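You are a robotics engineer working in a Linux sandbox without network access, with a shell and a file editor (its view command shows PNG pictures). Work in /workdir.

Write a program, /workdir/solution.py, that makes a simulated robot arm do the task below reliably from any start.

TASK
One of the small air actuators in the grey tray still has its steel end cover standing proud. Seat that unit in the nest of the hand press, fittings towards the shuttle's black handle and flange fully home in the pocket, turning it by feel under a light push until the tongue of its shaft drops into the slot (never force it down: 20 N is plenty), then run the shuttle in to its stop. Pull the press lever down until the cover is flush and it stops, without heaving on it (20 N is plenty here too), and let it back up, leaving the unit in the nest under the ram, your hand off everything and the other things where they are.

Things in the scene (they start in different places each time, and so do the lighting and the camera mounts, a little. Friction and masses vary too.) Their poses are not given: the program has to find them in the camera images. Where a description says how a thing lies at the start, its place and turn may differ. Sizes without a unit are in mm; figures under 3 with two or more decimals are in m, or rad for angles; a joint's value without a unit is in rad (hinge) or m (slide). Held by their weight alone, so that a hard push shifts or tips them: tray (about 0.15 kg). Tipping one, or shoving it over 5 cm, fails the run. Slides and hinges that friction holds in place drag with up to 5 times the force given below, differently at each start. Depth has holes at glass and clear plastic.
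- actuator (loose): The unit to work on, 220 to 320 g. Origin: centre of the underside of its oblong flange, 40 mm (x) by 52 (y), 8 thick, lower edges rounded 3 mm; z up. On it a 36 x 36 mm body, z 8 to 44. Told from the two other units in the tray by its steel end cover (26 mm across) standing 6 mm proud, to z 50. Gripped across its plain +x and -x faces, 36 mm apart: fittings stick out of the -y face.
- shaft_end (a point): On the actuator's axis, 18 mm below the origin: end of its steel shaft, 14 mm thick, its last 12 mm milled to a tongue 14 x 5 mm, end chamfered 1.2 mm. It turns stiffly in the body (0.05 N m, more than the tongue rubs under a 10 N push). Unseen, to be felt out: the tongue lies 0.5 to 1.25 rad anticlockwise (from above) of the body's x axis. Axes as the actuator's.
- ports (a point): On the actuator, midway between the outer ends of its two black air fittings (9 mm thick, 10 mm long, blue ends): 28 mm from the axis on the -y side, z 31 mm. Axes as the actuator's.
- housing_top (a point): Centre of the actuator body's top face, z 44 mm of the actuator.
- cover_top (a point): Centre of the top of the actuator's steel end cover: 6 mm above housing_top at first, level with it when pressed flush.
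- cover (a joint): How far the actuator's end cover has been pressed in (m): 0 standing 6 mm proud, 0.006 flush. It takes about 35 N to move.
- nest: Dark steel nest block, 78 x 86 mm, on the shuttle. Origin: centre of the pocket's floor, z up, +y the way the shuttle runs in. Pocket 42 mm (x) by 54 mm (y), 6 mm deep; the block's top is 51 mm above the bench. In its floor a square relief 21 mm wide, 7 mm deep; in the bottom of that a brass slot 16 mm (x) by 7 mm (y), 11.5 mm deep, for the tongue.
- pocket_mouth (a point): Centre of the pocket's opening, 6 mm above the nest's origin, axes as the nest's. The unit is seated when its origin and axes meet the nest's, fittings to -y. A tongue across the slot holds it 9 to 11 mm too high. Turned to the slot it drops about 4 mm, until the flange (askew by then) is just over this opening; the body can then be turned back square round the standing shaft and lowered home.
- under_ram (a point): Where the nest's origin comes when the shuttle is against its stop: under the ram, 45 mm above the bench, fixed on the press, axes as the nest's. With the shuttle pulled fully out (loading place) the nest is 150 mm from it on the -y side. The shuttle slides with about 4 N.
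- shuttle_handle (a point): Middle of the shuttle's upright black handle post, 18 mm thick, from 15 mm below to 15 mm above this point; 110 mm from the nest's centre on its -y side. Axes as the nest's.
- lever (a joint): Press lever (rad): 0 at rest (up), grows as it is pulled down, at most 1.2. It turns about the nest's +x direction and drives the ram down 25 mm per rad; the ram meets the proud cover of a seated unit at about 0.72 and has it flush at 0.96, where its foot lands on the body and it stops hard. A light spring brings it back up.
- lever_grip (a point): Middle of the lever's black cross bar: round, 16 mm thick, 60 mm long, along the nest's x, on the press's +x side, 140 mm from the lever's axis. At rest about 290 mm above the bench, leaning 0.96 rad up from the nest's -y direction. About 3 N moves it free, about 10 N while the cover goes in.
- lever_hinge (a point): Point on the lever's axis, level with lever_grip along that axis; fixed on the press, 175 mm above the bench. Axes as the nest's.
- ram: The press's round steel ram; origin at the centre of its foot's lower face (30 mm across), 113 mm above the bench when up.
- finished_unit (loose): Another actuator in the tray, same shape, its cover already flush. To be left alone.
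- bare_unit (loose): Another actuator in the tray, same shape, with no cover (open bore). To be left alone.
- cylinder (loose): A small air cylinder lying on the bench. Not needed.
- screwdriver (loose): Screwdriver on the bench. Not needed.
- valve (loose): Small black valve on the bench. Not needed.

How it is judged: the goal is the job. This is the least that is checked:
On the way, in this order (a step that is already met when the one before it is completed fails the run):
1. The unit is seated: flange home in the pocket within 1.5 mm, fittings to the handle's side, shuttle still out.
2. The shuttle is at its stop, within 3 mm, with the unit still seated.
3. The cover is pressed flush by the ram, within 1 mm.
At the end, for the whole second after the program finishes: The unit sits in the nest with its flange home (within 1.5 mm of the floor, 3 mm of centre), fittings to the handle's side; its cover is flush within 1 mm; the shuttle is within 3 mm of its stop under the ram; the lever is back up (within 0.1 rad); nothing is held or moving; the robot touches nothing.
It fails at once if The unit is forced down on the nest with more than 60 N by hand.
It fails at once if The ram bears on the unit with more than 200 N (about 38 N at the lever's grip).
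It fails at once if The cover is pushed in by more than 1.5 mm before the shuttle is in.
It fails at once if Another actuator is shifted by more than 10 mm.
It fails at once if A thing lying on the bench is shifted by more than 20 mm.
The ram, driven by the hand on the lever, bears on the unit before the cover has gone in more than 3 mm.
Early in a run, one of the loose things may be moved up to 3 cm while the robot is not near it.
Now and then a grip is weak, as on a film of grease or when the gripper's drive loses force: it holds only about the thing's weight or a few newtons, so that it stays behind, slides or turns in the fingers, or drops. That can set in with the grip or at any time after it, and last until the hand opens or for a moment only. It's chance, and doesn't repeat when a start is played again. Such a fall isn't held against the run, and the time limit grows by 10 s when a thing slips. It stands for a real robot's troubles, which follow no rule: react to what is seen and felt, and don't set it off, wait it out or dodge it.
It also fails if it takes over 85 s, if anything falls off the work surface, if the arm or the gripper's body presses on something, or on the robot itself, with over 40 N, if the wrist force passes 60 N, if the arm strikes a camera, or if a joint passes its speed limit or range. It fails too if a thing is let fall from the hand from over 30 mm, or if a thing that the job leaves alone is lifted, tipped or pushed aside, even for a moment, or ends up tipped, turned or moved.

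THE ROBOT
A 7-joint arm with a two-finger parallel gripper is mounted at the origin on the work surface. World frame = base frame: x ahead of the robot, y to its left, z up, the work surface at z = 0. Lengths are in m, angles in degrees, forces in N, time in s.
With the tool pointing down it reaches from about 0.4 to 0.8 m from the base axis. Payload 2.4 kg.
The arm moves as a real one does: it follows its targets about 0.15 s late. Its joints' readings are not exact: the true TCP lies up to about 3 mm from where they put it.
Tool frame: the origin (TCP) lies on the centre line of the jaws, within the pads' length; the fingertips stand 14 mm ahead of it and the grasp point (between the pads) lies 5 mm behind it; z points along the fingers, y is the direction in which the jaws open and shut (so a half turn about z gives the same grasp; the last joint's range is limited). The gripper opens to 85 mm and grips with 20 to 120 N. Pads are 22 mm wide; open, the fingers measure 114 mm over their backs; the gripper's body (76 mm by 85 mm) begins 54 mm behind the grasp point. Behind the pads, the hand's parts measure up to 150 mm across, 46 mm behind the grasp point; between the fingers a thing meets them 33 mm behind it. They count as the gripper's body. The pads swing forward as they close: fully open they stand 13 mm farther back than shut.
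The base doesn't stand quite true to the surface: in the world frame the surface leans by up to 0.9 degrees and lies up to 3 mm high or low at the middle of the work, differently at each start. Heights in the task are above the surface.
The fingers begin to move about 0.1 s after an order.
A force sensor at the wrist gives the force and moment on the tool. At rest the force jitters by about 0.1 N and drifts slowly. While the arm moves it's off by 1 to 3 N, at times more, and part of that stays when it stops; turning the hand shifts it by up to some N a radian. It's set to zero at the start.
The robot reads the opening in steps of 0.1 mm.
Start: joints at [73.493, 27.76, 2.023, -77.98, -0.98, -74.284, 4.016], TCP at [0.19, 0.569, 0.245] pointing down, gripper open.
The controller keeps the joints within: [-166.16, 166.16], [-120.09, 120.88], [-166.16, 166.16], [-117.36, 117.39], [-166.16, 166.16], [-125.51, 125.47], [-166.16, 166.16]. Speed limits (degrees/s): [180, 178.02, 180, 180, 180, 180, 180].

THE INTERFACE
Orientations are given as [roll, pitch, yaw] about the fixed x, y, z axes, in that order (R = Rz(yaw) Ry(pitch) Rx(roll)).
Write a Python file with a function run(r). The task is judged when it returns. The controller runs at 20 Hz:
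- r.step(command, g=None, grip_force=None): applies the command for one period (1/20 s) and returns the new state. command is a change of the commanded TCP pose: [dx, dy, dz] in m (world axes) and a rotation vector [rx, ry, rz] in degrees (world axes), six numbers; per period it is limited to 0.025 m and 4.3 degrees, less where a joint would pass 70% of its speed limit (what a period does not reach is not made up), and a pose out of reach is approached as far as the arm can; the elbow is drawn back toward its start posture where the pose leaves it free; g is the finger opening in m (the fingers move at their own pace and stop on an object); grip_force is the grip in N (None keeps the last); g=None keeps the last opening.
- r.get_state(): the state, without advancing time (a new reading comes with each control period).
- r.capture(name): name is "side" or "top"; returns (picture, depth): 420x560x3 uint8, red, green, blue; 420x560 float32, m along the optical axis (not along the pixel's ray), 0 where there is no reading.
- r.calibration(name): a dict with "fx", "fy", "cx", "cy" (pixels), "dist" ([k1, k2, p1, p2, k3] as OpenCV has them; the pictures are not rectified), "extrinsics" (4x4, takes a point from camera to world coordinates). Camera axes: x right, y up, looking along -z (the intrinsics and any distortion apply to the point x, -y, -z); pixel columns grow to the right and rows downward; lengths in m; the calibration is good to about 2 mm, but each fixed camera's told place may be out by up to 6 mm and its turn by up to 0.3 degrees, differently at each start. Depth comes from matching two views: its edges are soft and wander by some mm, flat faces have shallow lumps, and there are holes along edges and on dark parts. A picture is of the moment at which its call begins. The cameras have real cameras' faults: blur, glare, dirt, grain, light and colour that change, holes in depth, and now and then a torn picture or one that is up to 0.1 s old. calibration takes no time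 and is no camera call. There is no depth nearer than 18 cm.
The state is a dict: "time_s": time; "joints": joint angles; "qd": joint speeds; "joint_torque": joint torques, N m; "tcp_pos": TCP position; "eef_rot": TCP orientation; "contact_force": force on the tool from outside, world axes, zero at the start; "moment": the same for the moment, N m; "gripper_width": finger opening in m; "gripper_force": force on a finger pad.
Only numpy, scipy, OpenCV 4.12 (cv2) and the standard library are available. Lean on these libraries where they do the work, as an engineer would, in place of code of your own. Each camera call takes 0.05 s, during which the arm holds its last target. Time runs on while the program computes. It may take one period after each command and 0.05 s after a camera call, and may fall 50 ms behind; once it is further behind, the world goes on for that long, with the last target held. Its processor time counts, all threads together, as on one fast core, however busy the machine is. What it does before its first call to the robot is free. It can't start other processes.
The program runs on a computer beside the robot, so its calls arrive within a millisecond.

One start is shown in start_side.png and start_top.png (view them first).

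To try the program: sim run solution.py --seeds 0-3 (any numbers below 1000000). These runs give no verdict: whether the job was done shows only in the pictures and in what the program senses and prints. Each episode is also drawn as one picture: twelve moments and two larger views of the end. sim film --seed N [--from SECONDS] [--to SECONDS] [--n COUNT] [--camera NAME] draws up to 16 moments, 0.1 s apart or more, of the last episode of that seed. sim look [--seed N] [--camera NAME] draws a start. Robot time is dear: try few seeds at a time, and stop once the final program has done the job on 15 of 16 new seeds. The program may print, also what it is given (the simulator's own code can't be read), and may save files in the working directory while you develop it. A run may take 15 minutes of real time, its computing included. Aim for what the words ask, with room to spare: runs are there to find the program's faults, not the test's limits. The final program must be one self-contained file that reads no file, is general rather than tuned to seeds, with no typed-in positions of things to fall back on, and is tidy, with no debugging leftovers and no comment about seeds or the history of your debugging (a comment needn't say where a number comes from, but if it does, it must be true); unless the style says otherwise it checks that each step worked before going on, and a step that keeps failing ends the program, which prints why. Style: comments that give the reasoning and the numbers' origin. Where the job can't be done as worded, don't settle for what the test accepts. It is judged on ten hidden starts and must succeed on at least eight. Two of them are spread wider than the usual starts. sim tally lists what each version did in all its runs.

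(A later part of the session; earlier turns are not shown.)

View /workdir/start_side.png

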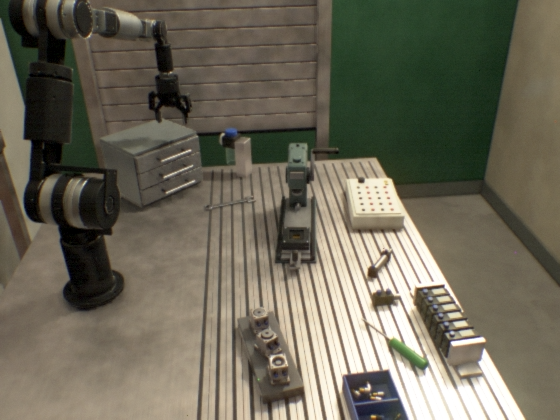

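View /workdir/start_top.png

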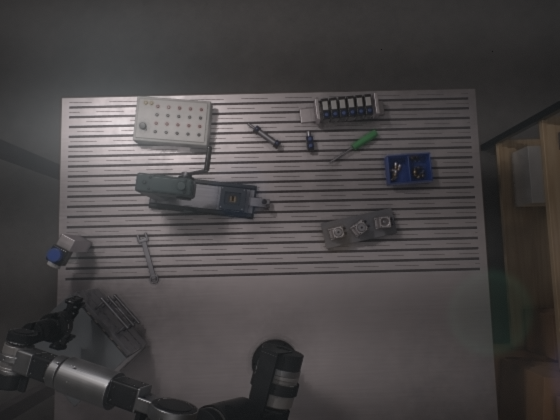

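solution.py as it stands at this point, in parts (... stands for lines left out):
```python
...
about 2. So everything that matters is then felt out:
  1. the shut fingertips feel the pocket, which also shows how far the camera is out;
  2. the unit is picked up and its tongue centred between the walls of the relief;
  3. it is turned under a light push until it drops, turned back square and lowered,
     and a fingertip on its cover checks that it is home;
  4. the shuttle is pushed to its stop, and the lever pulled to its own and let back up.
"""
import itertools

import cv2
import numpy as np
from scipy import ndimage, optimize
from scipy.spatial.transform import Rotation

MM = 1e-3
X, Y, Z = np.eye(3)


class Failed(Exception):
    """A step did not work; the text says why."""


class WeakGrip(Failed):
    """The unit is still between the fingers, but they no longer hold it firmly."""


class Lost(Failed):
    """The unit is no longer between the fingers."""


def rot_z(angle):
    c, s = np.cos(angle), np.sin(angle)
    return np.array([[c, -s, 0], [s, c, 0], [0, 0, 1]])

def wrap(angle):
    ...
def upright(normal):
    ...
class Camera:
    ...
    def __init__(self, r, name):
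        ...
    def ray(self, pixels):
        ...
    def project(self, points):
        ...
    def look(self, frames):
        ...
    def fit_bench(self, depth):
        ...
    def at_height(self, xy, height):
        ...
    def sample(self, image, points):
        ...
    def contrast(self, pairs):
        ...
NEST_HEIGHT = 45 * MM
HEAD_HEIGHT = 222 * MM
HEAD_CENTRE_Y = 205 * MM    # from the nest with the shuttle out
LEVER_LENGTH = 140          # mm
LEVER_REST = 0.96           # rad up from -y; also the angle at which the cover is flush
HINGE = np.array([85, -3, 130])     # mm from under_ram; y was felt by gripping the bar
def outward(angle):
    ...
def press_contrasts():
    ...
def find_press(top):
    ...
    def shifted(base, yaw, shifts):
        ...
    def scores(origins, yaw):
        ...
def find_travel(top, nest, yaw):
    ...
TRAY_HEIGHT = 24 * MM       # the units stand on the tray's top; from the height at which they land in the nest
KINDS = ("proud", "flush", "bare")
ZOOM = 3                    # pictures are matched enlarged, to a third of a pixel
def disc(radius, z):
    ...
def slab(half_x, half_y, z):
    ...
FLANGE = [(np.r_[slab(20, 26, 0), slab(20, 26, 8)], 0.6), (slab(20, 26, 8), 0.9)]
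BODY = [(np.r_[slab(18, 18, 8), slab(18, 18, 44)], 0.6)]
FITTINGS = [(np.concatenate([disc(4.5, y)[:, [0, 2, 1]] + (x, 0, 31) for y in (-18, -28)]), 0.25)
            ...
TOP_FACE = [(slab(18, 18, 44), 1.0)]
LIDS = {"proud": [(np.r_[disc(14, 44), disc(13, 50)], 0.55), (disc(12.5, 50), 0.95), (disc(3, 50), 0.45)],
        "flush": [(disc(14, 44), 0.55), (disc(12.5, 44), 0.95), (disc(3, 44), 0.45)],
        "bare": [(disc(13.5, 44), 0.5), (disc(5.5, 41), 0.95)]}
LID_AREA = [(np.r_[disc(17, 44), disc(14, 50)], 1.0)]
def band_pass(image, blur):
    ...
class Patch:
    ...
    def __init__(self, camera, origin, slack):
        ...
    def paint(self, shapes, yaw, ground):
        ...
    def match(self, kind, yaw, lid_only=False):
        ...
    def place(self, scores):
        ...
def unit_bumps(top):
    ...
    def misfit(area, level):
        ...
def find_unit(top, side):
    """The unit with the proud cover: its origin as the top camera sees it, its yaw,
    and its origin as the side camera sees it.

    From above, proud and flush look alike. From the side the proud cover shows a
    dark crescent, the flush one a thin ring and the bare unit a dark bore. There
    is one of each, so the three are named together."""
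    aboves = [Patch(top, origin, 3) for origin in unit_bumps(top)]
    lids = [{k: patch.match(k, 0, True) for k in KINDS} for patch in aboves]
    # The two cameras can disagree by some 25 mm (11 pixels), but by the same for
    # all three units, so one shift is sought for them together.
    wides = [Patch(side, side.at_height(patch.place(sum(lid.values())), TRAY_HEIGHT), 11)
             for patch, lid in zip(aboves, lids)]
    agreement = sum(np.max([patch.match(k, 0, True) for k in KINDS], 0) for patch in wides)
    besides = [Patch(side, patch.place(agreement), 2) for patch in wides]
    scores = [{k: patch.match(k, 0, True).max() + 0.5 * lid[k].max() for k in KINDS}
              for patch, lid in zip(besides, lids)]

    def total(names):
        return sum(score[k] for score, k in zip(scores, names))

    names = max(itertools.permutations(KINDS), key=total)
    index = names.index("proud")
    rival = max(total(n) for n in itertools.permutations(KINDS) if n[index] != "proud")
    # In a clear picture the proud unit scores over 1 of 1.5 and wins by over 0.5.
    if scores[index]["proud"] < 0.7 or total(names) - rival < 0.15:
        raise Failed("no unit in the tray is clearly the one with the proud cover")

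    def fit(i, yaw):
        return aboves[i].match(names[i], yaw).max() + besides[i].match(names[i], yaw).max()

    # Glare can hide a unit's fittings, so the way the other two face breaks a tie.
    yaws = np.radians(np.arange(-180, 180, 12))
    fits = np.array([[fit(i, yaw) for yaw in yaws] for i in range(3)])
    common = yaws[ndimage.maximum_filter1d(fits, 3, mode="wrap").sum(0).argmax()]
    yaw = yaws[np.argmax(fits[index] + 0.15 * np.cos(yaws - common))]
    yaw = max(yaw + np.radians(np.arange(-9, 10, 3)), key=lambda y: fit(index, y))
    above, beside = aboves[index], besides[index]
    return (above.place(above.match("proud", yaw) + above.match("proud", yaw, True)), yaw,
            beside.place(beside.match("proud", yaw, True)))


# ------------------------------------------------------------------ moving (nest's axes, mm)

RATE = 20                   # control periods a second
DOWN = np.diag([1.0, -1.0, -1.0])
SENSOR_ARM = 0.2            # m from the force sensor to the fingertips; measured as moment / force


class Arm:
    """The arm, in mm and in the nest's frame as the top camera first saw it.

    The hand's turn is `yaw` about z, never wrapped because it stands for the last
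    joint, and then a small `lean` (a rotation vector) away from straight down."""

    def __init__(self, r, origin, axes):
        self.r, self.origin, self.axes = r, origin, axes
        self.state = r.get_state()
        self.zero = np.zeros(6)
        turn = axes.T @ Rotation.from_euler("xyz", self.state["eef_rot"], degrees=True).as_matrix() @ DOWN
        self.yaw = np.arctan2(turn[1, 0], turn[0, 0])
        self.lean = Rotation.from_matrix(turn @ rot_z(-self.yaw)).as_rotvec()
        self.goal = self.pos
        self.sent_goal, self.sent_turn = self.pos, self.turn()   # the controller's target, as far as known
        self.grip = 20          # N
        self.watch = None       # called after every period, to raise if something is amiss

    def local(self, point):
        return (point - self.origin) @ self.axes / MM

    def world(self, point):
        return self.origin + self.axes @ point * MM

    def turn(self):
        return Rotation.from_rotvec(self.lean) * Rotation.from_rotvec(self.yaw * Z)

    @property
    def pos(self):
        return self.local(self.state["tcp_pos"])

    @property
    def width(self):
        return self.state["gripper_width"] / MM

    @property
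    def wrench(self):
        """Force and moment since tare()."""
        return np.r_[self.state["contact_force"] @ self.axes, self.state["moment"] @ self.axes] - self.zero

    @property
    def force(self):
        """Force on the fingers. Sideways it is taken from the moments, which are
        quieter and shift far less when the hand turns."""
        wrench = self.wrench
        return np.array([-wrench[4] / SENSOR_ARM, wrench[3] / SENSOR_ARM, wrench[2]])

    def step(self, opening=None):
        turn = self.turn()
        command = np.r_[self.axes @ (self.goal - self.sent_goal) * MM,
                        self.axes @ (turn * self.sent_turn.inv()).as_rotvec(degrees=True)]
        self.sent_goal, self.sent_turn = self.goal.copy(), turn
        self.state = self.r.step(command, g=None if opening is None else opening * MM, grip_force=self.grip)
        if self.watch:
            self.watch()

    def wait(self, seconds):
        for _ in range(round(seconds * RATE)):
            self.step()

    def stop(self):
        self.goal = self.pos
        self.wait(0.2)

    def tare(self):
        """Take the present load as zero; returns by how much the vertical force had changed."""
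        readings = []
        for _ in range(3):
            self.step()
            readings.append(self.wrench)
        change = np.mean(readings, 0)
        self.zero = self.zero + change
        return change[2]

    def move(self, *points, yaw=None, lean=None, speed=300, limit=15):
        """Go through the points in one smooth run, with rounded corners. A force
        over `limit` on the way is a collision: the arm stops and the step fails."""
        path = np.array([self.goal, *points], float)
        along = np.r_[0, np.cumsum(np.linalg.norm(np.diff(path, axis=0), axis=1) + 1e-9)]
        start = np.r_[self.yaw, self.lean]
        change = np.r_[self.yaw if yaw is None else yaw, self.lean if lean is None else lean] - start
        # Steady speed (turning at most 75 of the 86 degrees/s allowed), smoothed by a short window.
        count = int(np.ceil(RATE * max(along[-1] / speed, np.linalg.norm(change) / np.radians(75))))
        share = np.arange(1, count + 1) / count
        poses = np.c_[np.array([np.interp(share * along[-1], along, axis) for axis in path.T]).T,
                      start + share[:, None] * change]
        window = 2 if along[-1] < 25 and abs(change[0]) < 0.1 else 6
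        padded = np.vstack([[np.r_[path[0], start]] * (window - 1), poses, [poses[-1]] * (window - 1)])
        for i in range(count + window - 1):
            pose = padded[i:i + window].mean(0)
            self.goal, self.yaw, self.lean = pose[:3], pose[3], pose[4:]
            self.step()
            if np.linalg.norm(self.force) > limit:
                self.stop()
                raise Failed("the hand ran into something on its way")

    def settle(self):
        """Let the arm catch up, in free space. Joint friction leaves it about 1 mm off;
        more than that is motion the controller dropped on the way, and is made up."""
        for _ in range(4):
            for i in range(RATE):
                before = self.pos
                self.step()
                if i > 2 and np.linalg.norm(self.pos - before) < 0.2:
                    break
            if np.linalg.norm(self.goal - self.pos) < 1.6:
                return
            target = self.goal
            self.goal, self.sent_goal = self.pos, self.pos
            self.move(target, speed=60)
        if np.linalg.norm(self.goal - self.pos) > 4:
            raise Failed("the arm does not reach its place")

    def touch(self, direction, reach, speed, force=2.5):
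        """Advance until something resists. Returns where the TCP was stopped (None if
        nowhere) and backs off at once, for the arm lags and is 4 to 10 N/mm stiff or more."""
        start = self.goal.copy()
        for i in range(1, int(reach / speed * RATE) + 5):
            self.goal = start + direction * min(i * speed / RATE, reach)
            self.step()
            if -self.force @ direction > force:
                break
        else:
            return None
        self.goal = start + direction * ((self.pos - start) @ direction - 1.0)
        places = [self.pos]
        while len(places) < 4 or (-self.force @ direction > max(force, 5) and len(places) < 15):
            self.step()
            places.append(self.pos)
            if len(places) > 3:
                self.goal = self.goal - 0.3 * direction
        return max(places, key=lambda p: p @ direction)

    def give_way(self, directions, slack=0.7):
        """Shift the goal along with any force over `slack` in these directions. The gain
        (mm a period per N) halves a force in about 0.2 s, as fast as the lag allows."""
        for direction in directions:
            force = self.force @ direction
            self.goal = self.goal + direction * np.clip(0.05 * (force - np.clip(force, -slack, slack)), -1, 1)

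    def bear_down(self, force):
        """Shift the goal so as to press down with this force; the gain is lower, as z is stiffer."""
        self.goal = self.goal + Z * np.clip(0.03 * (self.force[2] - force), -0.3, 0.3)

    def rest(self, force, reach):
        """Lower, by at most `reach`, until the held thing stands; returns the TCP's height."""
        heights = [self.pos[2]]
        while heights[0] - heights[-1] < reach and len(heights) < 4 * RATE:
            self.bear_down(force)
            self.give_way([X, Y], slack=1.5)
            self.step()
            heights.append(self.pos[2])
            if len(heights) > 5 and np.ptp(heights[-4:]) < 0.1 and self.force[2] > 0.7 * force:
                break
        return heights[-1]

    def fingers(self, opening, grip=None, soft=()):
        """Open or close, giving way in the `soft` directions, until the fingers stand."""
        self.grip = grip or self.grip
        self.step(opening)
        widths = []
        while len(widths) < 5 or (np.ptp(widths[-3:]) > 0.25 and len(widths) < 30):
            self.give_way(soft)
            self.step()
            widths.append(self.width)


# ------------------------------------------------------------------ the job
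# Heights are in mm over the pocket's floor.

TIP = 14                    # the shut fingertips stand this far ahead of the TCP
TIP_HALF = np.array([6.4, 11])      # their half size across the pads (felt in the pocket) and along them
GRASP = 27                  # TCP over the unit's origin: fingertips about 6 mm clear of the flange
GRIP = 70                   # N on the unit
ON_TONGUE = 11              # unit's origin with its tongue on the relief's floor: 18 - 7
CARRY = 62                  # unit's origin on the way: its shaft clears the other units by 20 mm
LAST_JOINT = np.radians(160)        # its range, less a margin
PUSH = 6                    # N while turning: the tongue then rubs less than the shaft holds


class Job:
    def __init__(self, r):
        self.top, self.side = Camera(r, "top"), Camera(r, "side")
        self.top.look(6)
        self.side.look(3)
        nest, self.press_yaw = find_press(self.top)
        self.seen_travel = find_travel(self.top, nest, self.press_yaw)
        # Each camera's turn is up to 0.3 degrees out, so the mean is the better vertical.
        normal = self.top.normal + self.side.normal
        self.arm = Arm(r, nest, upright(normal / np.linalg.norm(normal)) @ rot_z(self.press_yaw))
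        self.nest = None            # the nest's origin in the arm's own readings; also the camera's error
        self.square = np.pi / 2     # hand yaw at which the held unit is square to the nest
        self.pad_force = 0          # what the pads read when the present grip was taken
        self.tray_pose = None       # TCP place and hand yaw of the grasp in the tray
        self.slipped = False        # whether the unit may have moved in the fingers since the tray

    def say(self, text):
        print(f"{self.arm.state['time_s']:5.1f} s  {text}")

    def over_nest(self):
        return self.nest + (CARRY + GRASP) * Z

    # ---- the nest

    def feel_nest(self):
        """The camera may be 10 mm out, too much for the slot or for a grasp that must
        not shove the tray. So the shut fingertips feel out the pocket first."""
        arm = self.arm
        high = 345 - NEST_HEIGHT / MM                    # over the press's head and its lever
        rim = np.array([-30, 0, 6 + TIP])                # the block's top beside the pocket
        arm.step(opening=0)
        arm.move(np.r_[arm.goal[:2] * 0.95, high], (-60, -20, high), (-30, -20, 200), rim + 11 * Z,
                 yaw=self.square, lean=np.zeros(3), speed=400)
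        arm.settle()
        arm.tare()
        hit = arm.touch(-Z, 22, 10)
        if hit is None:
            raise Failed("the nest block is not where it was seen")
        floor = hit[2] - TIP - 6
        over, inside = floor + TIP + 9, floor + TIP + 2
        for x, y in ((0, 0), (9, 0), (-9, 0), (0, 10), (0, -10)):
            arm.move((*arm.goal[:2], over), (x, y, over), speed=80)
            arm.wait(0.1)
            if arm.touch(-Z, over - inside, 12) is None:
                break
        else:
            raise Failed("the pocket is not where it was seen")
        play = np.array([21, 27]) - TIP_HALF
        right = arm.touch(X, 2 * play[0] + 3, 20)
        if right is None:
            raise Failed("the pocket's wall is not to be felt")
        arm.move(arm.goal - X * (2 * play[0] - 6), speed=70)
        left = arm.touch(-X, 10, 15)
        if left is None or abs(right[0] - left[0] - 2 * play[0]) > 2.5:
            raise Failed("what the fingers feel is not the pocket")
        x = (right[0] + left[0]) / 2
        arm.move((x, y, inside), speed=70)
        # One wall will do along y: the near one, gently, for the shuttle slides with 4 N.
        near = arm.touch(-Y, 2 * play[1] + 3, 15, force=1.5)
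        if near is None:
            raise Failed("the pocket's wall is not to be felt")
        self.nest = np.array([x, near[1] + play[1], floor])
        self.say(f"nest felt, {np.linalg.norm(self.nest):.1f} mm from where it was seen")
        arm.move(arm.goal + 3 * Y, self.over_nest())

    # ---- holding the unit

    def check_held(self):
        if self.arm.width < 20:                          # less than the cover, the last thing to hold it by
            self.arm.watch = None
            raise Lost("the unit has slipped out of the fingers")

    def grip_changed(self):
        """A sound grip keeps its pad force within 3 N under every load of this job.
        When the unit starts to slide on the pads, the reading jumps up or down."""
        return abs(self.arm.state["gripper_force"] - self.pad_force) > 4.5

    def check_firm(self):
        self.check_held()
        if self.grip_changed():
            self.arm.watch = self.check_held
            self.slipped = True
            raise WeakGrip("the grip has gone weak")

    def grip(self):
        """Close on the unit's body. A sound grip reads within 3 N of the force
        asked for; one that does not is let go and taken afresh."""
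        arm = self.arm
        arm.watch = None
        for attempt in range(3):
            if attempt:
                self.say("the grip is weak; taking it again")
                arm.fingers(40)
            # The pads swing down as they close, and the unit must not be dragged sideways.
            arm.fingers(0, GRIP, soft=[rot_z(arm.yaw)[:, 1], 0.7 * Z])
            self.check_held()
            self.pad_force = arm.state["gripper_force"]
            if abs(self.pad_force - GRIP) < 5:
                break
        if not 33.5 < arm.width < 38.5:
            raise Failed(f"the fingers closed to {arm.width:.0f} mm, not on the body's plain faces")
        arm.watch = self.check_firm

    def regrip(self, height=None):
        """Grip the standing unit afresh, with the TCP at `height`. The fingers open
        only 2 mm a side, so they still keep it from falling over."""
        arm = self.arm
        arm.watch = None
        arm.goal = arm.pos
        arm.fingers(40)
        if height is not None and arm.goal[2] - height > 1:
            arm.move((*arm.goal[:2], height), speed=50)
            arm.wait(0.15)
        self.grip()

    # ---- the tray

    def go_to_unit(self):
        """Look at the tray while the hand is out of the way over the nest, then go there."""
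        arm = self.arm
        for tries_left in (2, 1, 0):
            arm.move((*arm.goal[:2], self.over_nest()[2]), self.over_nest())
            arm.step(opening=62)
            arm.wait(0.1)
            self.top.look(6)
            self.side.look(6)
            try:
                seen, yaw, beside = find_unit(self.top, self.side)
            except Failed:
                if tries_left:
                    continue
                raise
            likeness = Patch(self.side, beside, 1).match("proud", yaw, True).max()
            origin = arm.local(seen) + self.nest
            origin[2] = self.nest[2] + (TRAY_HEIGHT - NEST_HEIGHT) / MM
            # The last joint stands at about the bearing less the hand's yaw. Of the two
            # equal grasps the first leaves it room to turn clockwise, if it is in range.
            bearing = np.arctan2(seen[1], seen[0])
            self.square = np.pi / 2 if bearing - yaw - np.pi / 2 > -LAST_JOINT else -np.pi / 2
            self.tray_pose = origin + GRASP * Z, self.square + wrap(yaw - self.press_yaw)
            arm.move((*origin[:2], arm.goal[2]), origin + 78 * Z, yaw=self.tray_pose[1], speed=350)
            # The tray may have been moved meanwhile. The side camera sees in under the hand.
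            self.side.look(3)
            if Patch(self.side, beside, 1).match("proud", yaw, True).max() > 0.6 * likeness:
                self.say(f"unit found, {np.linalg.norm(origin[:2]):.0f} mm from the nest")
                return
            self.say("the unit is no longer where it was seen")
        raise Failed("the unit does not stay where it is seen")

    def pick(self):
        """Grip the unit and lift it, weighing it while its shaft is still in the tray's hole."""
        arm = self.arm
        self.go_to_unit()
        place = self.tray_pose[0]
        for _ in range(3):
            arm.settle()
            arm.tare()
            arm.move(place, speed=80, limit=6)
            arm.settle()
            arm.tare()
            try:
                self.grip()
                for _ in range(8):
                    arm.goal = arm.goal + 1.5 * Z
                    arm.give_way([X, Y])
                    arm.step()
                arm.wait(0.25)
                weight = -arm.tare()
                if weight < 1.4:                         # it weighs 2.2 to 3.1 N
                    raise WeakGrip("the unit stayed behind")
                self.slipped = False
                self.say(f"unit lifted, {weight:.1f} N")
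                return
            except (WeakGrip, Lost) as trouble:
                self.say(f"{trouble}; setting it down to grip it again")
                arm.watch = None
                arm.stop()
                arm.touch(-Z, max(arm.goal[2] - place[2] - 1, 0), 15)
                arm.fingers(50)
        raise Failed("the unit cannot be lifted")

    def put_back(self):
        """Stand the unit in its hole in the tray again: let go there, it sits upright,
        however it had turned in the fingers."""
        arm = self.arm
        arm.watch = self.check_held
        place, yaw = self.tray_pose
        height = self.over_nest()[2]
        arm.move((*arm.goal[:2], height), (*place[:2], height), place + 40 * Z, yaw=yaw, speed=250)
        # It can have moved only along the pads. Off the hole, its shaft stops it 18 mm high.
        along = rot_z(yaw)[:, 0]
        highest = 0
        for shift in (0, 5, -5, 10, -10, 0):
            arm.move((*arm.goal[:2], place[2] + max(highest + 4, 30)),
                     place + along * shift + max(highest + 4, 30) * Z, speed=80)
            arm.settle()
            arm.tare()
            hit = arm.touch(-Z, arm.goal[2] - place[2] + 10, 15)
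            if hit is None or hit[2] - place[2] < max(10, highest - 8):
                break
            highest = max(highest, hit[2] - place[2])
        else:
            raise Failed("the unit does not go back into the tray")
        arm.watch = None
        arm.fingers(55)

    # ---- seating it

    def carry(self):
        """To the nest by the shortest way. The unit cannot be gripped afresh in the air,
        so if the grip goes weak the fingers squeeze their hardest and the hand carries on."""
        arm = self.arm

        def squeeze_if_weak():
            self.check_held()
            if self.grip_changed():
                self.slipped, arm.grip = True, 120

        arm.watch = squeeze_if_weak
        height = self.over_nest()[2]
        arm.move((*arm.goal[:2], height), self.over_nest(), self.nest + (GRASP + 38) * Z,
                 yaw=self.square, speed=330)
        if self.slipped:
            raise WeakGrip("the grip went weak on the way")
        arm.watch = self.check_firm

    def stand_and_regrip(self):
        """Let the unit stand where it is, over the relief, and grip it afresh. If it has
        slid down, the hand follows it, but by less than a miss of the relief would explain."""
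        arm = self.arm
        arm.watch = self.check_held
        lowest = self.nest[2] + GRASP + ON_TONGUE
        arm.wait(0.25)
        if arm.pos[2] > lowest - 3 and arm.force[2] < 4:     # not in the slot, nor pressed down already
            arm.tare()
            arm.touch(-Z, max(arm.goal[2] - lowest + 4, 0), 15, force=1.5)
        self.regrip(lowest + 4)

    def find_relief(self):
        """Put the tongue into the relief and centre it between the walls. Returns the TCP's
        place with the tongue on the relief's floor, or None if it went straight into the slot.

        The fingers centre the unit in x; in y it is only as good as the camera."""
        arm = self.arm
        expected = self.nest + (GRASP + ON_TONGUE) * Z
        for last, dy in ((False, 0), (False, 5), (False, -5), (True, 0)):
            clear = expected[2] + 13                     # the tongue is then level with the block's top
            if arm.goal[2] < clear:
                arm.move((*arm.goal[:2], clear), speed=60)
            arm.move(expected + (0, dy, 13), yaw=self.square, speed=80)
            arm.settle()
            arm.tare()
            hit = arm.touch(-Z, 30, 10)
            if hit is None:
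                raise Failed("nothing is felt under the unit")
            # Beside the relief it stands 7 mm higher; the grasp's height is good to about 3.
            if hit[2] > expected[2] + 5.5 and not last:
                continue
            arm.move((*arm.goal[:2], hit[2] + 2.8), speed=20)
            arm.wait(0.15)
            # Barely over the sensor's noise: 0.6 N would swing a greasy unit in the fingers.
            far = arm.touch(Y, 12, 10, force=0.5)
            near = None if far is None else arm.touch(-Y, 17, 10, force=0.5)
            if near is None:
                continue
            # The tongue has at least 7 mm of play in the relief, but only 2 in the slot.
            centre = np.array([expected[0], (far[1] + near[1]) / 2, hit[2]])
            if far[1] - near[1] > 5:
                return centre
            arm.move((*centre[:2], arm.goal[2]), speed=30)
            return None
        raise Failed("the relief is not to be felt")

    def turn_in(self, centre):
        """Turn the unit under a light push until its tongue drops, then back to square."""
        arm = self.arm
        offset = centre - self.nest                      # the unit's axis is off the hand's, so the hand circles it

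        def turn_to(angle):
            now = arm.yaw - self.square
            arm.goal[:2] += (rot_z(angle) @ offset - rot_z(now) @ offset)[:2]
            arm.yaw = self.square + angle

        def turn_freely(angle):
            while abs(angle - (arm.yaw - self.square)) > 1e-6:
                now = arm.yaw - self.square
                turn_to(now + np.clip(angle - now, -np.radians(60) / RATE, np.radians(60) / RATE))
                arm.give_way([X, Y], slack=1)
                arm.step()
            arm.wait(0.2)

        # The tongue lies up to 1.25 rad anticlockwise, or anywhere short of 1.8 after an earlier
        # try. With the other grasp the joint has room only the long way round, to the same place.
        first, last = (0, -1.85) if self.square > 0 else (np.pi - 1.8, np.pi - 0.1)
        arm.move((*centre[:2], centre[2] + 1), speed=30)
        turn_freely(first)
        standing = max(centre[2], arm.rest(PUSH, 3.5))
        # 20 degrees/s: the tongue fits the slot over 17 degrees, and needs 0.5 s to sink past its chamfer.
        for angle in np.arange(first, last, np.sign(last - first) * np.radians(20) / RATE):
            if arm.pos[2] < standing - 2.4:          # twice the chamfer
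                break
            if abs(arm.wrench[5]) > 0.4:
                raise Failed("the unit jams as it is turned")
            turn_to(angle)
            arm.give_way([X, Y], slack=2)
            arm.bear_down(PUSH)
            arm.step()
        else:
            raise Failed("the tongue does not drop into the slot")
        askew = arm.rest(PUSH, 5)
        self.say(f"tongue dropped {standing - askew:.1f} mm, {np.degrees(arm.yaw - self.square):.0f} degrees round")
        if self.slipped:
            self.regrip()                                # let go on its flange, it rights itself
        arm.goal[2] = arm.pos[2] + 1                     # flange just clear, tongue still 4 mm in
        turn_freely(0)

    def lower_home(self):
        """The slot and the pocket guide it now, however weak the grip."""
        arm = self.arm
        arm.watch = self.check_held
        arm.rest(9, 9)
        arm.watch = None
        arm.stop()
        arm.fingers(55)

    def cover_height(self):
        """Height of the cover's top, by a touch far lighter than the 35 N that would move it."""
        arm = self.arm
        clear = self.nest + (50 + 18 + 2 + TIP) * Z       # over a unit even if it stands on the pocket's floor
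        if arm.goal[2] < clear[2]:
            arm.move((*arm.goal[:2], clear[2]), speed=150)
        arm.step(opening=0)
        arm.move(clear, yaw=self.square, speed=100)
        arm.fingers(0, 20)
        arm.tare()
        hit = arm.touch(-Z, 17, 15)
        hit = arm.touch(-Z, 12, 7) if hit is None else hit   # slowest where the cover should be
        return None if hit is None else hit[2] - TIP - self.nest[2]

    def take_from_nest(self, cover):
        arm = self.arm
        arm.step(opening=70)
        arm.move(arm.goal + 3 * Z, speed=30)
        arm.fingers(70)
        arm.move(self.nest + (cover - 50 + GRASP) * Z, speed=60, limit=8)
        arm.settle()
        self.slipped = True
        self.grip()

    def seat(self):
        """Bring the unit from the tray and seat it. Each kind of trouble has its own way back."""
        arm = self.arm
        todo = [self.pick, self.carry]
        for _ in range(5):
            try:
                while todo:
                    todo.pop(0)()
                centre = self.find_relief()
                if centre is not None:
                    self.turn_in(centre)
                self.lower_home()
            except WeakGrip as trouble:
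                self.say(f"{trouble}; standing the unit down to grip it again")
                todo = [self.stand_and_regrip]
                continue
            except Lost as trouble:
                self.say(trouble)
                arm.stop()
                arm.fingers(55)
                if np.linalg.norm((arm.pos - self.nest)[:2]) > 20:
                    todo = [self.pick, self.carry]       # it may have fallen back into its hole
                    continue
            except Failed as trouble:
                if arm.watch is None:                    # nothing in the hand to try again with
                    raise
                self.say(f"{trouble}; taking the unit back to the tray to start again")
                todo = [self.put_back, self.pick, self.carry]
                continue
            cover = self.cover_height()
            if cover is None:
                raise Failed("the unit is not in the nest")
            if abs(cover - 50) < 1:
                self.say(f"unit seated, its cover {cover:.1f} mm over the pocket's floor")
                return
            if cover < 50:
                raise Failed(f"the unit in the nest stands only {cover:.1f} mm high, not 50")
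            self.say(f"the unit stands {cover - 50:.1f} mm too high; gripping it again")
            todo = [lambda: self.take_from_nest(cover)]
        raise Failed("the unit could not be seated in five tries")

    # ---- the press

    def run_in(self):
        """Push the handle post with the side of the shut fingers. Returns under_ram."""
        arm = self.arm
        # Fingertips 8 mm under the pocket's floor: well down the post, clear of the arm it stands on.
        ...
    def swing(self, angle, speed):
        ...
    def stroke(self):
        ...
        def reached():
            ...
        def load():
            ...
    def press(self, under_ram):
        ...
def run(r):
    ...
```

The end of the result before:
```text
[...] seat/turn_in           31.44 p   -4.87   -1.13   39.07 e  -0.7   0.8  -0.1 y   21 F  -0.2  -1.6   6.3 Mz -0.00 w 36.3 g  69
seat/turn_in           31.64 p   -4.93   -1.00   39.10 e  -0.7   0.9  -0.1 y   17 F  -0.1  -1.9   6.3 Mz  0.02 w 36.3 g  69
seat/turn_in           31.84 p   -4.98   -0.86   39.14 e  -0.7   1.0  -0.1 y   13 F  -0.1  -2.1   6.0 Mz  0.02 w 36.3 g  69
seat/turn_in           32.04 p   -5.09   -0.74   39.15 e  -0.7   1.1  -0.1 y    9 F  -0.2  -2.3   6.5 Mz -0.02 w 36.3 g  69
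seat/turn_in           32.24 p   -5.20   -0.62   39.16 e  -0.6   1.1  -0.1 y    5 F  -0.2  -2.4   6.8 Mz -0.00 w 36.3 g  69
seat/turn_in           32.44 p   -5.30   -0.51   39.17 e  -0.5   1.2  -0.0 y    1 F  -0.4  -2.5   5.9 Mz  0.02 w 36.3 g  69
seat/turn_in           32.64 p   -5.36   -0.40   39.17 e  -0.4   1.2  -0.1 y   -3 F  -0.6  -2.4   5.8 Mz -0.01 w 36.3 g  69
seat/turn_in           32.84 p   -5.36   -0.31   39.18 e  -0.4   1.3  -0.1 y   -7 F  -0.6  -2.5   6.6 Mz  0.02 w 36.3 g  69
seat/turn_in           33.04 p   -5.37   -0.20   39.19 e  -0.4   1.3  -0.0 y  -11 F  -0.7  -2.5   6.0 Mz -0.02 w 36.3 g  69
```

```bash
cd /workdir; python3 - <<'E'
s=open('solution.py').read()
def rep(a,b):
    global s
    assert s.count(a)==1,(a,s.count(a)); s=s.replace(a,b)
def between(a,b,new):
    global s
    i=s.index(a);j=s.index(b,i); s=s[:i]+new+s[j:]
between('class WeakGrip','class Lost','')
rep('"""The unit is no longer between the fingers."""','"""The unit is not between the fingers."""')
rep('''        self.slipped = False        # whether the unit may have moved in the fingers since the tray
''','''        self.weak = False           # whether the present grip has shown signs of giving
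        self.weight = None          # of the unit, N
''')
between('    # ---- holding the unit','    # ---- the tray','''    # ---- holding the unit

    def mind_grip(self):
        """A sound grip keeps its pad force within 3 N under every load of this job; when
        it gives, the reading jumps up or down. The fingers then squeeze their hardest."""
        arm = self.arm
        if arm.width < 20:                               # less than the cover, the last thing to hold it by
            raise Lost("the unit has slipped out of the fingers")
        if abs(arm.state["gripper_force"] - self.pad_force) > 4.5 and not self.weak:
            self.weak, arm.grip = True, 120
            self.say("the grip has gone weak")

    def insist_on_sound_grip(self):
        self.mind_grip()
        if self.weak:
            raise Failed("it is not fit to carry the unit")

    def insist_on_no_sliding(self):
        """The pad force collapses while the unit really slides; standing on its tongue, it then leans over."""
        self.mind_grip()
        if self.arm.state["gripper_force"] < 0.6 * GRIP:
            raise Failed("the unit has moved in the fingers")

    def grip(self):
        """Close on the standing unit's body. A sound grip reads within 3 N of the force
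        asked for; one that does not is let go and taken afresh."""
        arm = self.arm
        for attempt in range(3):
            if attempt:
                self.say("the grip is weak; taking it again")
                arm.fingers(40)
            # The pads swing down as they close, and the unit must not be dragged sideways.
            arm.fingers(0, GRIP, soft=[rot_z(arm.yaw)[:, 1], 0.7 * Z])
            if not 33.5 < arm.width < 38.5:
                raise Lost(f"the fingers closed to {arm.width:.0f} mm, not on the body's plain faces")
            self.pad_force = arm.state["gripper_force"]
            if abs(self.pad_force - GRIP) < 5:
                break
        self.weak = False
        arm.watch = self.mind_grip

    def let_go(self, opening=55):
        self.arm.watch = None
        self.arm.stop()
        self.arm.fingers(opening)

    def reach_down(self, place):
        """Bring the open fingers down round the unit."""
        arm = self.arm
        arm.settle()
        arm.tare()
        try:
            arm.move(place, speed=80, limit=6)
        except Failed:
            raise Lost("a finger came down on something") from None
        arm.settle()
        arm.tare()

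''')
between('    def pick(self):','    def find_relief','''    def lift(self):
        """Grip the unit and lift it straight up, so that a grip that gives lets it back into its hole."""
        arm = self.arm
        place = self.tray_pose[0]
        self.reach_down(place)
        self.grip()
        arm.watch = self.insist_on_sound_grip
        for _ in range(8):                               # 12 mm, giving way so as not to drag the tray
            arm.goal = arm.goal + 1.5 * Z
            arm.give_way([X, Y])
            arm.step()
        arm.wait(0.25)
        self.weight = -arm.tare()
        if self.weight < 1.4:                            # it weighs 2.2 to 3.1 N
            raise Failed("the unit stays behind")
        arm.move((*arm.goal[:2], self.over_nest()[2]), speed=200)
        self.say(f"unit lifted, {self.weight:.1f} N")

    def put_back(self):
        """Stand the unit in its hole in the tray again: let go there, it sits upright
        on its flange, however it had turned in the fingers."""
        arm = self.arm
        arm.watch = self.mind_grip
        arm.stop()
        place, yaw = self.tray_pose
        if np.linalg.norm((arm.pos - place)[:2]) > 20:
            self.leave_nest()
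            arm.move((*place[:2], arm.goal[2]), place + 45 * Z, yaw=yaw)
        # It can have moved only along the pads. Beside the hole, its shaft stops it 18 mm high.
        highest = 0
        for shift in (0, 5, -5, 10, -10, 0):
            height = highest + 4 if highest else min(arm.goal[2] - place[2], 30)
            arm.move((*arm.goal[:2], place[2] + height), place + rot_z(yaw) @ (shift, 0, height), speed=100)
            arm.settle()
            arm.tare()
            hit = arm.touch(-Z, max(height, 0) + 6, 18, force=1.8)
            if hit is None or hit[2] - place[2] < max(10, highest - 8):
                self.let_go()
                return
            highest = max(highest, hit[2] - place[2])
        raise Failed("the unit does not go back into its hole")

    # ---- seating it

    def carry(self):
        """To the nest by the shortest way. A weak grip cannot be mended in the air, so the hand goes on."""
        self.arm.watch = self.mind_grip
        self.arm.move(self.over_nest(), self.nest + (GRASP + 38) * Z, yaw=self.square, speed=330)

    def leave_nest(self):
        """Lift the unit out of the nest. It is turned square first, so that it can be
        gripped again if it stays behind."""
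        arm = self.arm
        arm.move(arm.goal + 1.5 * Z, yaw=self.square, limit=30)
        standing = arm.goal.copy()
        arm.move(standing + 12 * Z, speed=50, limit=30)
        arm.wait(0.25)
        if self.weak and arm.force[2] > 0.8:             # since the unit hung free: the nest still bears some of it
            arm.move(standing, speed=50, limit=30)
            self.let_go(40)
            self.grip()
        arm.move((*standing[:2], self.over_nest()[2]), speed=150)

''')
rep('''        expected = self.nest + (GRASP + ON_TONGUE) * Z
        for last, dy in ((False, 0), (False, 5), (False, -5), (True, 0)):
            clear = expected[2] + 13                     # the tongue is then level with the block's top
            if arm.goal[2] < clear:
                arm.move((*arm.goal[:2], clear), speed=60)
            arm.move(expected + (0, dy, 13), yaw=self.square, speed=80)
            arm.settle()
            arm.tare()
            hit = arm.touch(-Z, 30, 10)
''','''        expected = self.nest + (GRASP + ON_TONGUE) * Z
        for last, dy in ((False, 0), (False, 5), (False, -5), (True, 0)):
            # From 13 mm up the tongue is level with the block's top; a unit that has slid hangs lower.
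            clear = expected[2] + (27 if self.weak else 13)
            if arm.goal[2] < clear:
                arm.move((*arm.goal[:2], clear), speed=60)
            arm.move((expected[0], expected[1] + dy, clear), yaw=self.square, speed=80)
            arm.settle()
            arm.tare()
            arm.watch = self.insist_on_no_sliding
            hit = arm.touch(-Z, clear - expected[2] + 17, 11)
''')
rep("if hit[2] > expected[2] + 5.5 and not last:","if hit[2] > expected[2] + 5.5 and not (last or self.weak):")
rep('''            arm.move((*centre[:2], arm.goal[2]), speed=30)
            return None
''','''            if hit[2] > expected[2] - 5 and not self.weak:
                raise Failed("the unit is wedged high in the nest")
            arm.move((*centre[:2], arm.goal[2]), speed=30)
            return None
''')
rep('''        standing = max(centre[2], arm.rest(PUSH, 3.5))
''','''        standing = max(centre[2], arm.rest(self.push(), 3.5))
''')
rep("            arm.bear_down(PUSH)\n","            arm.bear_down(self.push())\n")
between("        askew = arm.rest(PUSH, 5)","    def cover_height",'''        arm.watch = self.mind_grip
        drop = standing - arm.rest(self.push(), 5)
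        if drop > 7:                                     # the flange lands on the block after 5 at most
            raise Failed("the fingers slide down the unit")
        self.say(f"tongue dropped {drop:.1f} mm, {np.degrees(arm.yaw - self.square):.0f} degrees round")
        if self.weak:                                    # on its flange it can be let go, and rights itself
            self.let_go(40)
            self.grip()
        arm.goal[2] = arm.pos[2] + 1                     # flange just clear, tongue still 4 mm in
        turn_freely(0)

''')
rep('''    def turn_in(self, centre):''','''    def push(self):
        """The force on the tongue while turning. A weak grip can add little to the unit's weight."""
        return self.weight + 1.3 if self.weak else PUSH

    def turn_in(self, centre):''')
between("    def take_from_nest","    # ---- the press",'''    def take_from_nest(self, cover):
        arm = self.arm
        arm.move(arm.goal + 3 * Z, speed=30)
        arm.fingers(70)
        self.reach_down(self.nest + (cover - 50 + GRASP) * Z)
        self.grip()

    def insert(self):
        arm = self.arm
        centre = self.find_relief()
        if centre is not None:
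            self.turn_in(centre)
        arm.watch = self.mind_grip
        arm.rest(9, 9)                                   # the slot and the pocket guide it home
        self.let_go()

    def seat(self):
        """Bring the unit from the tray and seat it. Each kind of trouble has its own way back."""
        arm = self.arm
        from_tray = [self.lift, self.carry, self.insert]
        steps = [self.go_to_unit, *from_tray]
        for _ in range(6):
            try:
                for step in steps:
                    step()
            except Lost as trouble:
                self.say(trouble)
                self.let_go()
                if np.linalg.norm((arm.pos - self.nest)[:2]) > 20:
                    steps = [self.go_to_unit, *from_tray]    # it may stand in its hole still, or again
                    continue
            except Failed as trouble:
                if arm.watch is None:                    # nothing in the hand to try again with
                    raise
                self.say(f"{trouble}; standing the unit in the tray to start again")
                steps = [self.put_back, *from_tray]
                continue
            cover = self.cover_height()
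            if cover is None or cover < 49:
                raise Failed("no unit with a proud cover stands in the nest")
            if cover < 51:
                self.say(f"unit seated, its cover {cover:.1f} mm over the pocket's floor")
                return
            self.say(f"the unit stands {cover - 50:.1f} mm too high; gripping it again")
            # Up to 6 mm high it is on its flange, so upright. Higher, it is on its tongue and leans.
            steps = [functools.partial(self.take_from_nest, cover),
                     *([self.insert] if cover < 57.5 else [self.put_back, *from_tray])]
        raise Failed("the unit could not be seated in six tries")

''')
rep("import itertools\n","import functools\nimport itertools\n")
rep("    def grip(self):\n        \"\"\"Close on the standing","    def grip(self):\n        \"\"\"Close on the standing")
open('solution.py','w').write(s)
E
cat > mk.sh <<'E'
mk(){ cat solution.py part_dev.py part_inject.py > $1.py; echo "PHASE,AFTER,LEN,OPEN,FAKE=$2" >> $1.py; }
go(){ sim run $1.py --seeds $2-$2 2>&1 | grep -v "drawn\|1 run\|printed" > o_$1.txt; }
E
. ./mk.sh
mk i1 "'find_relief',62,5,.037,False"; mk i2 "'turn_in',45,6,.037,False"; mk i3 "'carry',8,0,0,True"; mk i4 "'lift',46,12,.037,False"
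go i1 40 & go i2 41 & go i3 42 & go i4 44 & wait; cat o_i[1-4].txt
```

```text
seed 40: ran (68.08 s, 0.38 s of it while the program computed)
  peaks (forces smoothed over 0.04 s; joint_speed as a share of its limit): {'wrist_N': 22.64, 'joint_speed': 0.41}
     10.8 s  nest felt, 10.5 mm from where it was seen
     13.7 s  unit found, 305 mm from the nest
     17.7 s  unit lifted, 2.5 N
    INJECT 22.0333
     22.2 s  the grip has gone weak
     22.2 s  the unit has moved in the fingers; standing the unit in the tray to start again
     30.9 s  unit lifted, 2.4 N
     41.2 s  tongue dropped 4.6 mm, -40 degrees round
     48.1 s  unit seated, its cover 50.1 mm over the pocket's floor
     53.7 s  shuttle at its stop after 145.5 mm (146.5 by the camera)
     65.4 s  lever stopped at 0.98 rad under 20 N
     66.8 s  done: the cover is flush and the lever is back up
    data/log_21615957.pkl
    j4min -110.4 j7 -87 26
seed 41: ran (73.28 s, 0.28 s of it while the program computed)
  peaks (forces smoothed over 0.04 s; joint_speed as a share of its limit): {'wrist_N': 26.77, 'joint_speed': 0.42}
     11.5 s  nest felt, 10.4 mm from where it was seen
     14.6 s  unit found, 402 mm from the nest
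     18.2 s  unit lifted, 3.2 N
    INJECT 26.1833
     26.3 s  the grip has gone weak
     26.3 s  the unit has moved in the fingers; standing the unit in the tray to start again
     36.7 s  unit lifted, 2.4 N
     47.9 s  tongue dropped 4.7 mm, -68 degrees round
     54.9 s  unit seated, its cover 50.0 mm over the pocket's floor
     60.3 s  shuttle at its stop after 149.1 mm (151.0 by the camera)
     70.7 s  lever stopped at 0.98 rad under 19 N
     72.0 s  done: the cover is flush and the lever is back up
    data/log_21629037.pkl
    j4min -109.5 j7 -150 23
seed 42: ran (55.91 s, 0.26 s of it while the program computed)
  peaks (forces smoothed over 0.04 s; joint_speed as a share of its limit): {'wrist_N': 20.91, 'joint_speed': 0.43}
     10.2 s  nest felt, 4.0 mm from where it was seen
     13.3 s  unit found, 412 mm from the nest
     17.3 s  unit lifted, 2.6 N
    INJECT 17.6583
     17.7 s  the grip has gone weak
     29.7 s  tongue dropped 4.7 mm, -53 degrees round
     37.2 s  unit seated, its cover 50.0 mm over the pocket's floor
     42.3 s  shuttle at its stop after 141.0 mm (143.5 by the camera)
     53.3 s  lever stopped at 0.99 rad under 18 N
     54.6 s  done: the cover is flush and the lever is back up
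    data/log_21600440.pkl
    j4min -103.1 j7 -141 17
seed 44: ran (56.25 s, 0.35 s of it while the program computed)
  peaks (forces smoothed over 0.04 s; joint_speed as a share of its limit): {'wrist_N': 20.98, 'joint_speed': 0.45}
     11.1 s  nest felt, 5.7 mm from where it was seen
     13.9 s  unit found, 308 mm from the nest
    INJECT 16.35
     16.5 s  the grip has gone weak
     16.5 s  it is not fit to carry the unit; standing the unit in the tray to start again
     21.1 s  unit lifted, 2.3 N
     31.4 s  tongue dropped 4.6 mm, -48 degrees round
     37.9 s  unit seated, its cover 49.9 mm over the pocket's floor
     43.1 s  shuttle at its stop after 144.6 mm (146.0 by the camera)
     53.6 s  lever stopped at 0.99 rad under 18 N
     55.0 s  done: the cover is flush and the lever is back up
    data/log_21611484.pkl
    j4min -86.7 j7 -120 4
```

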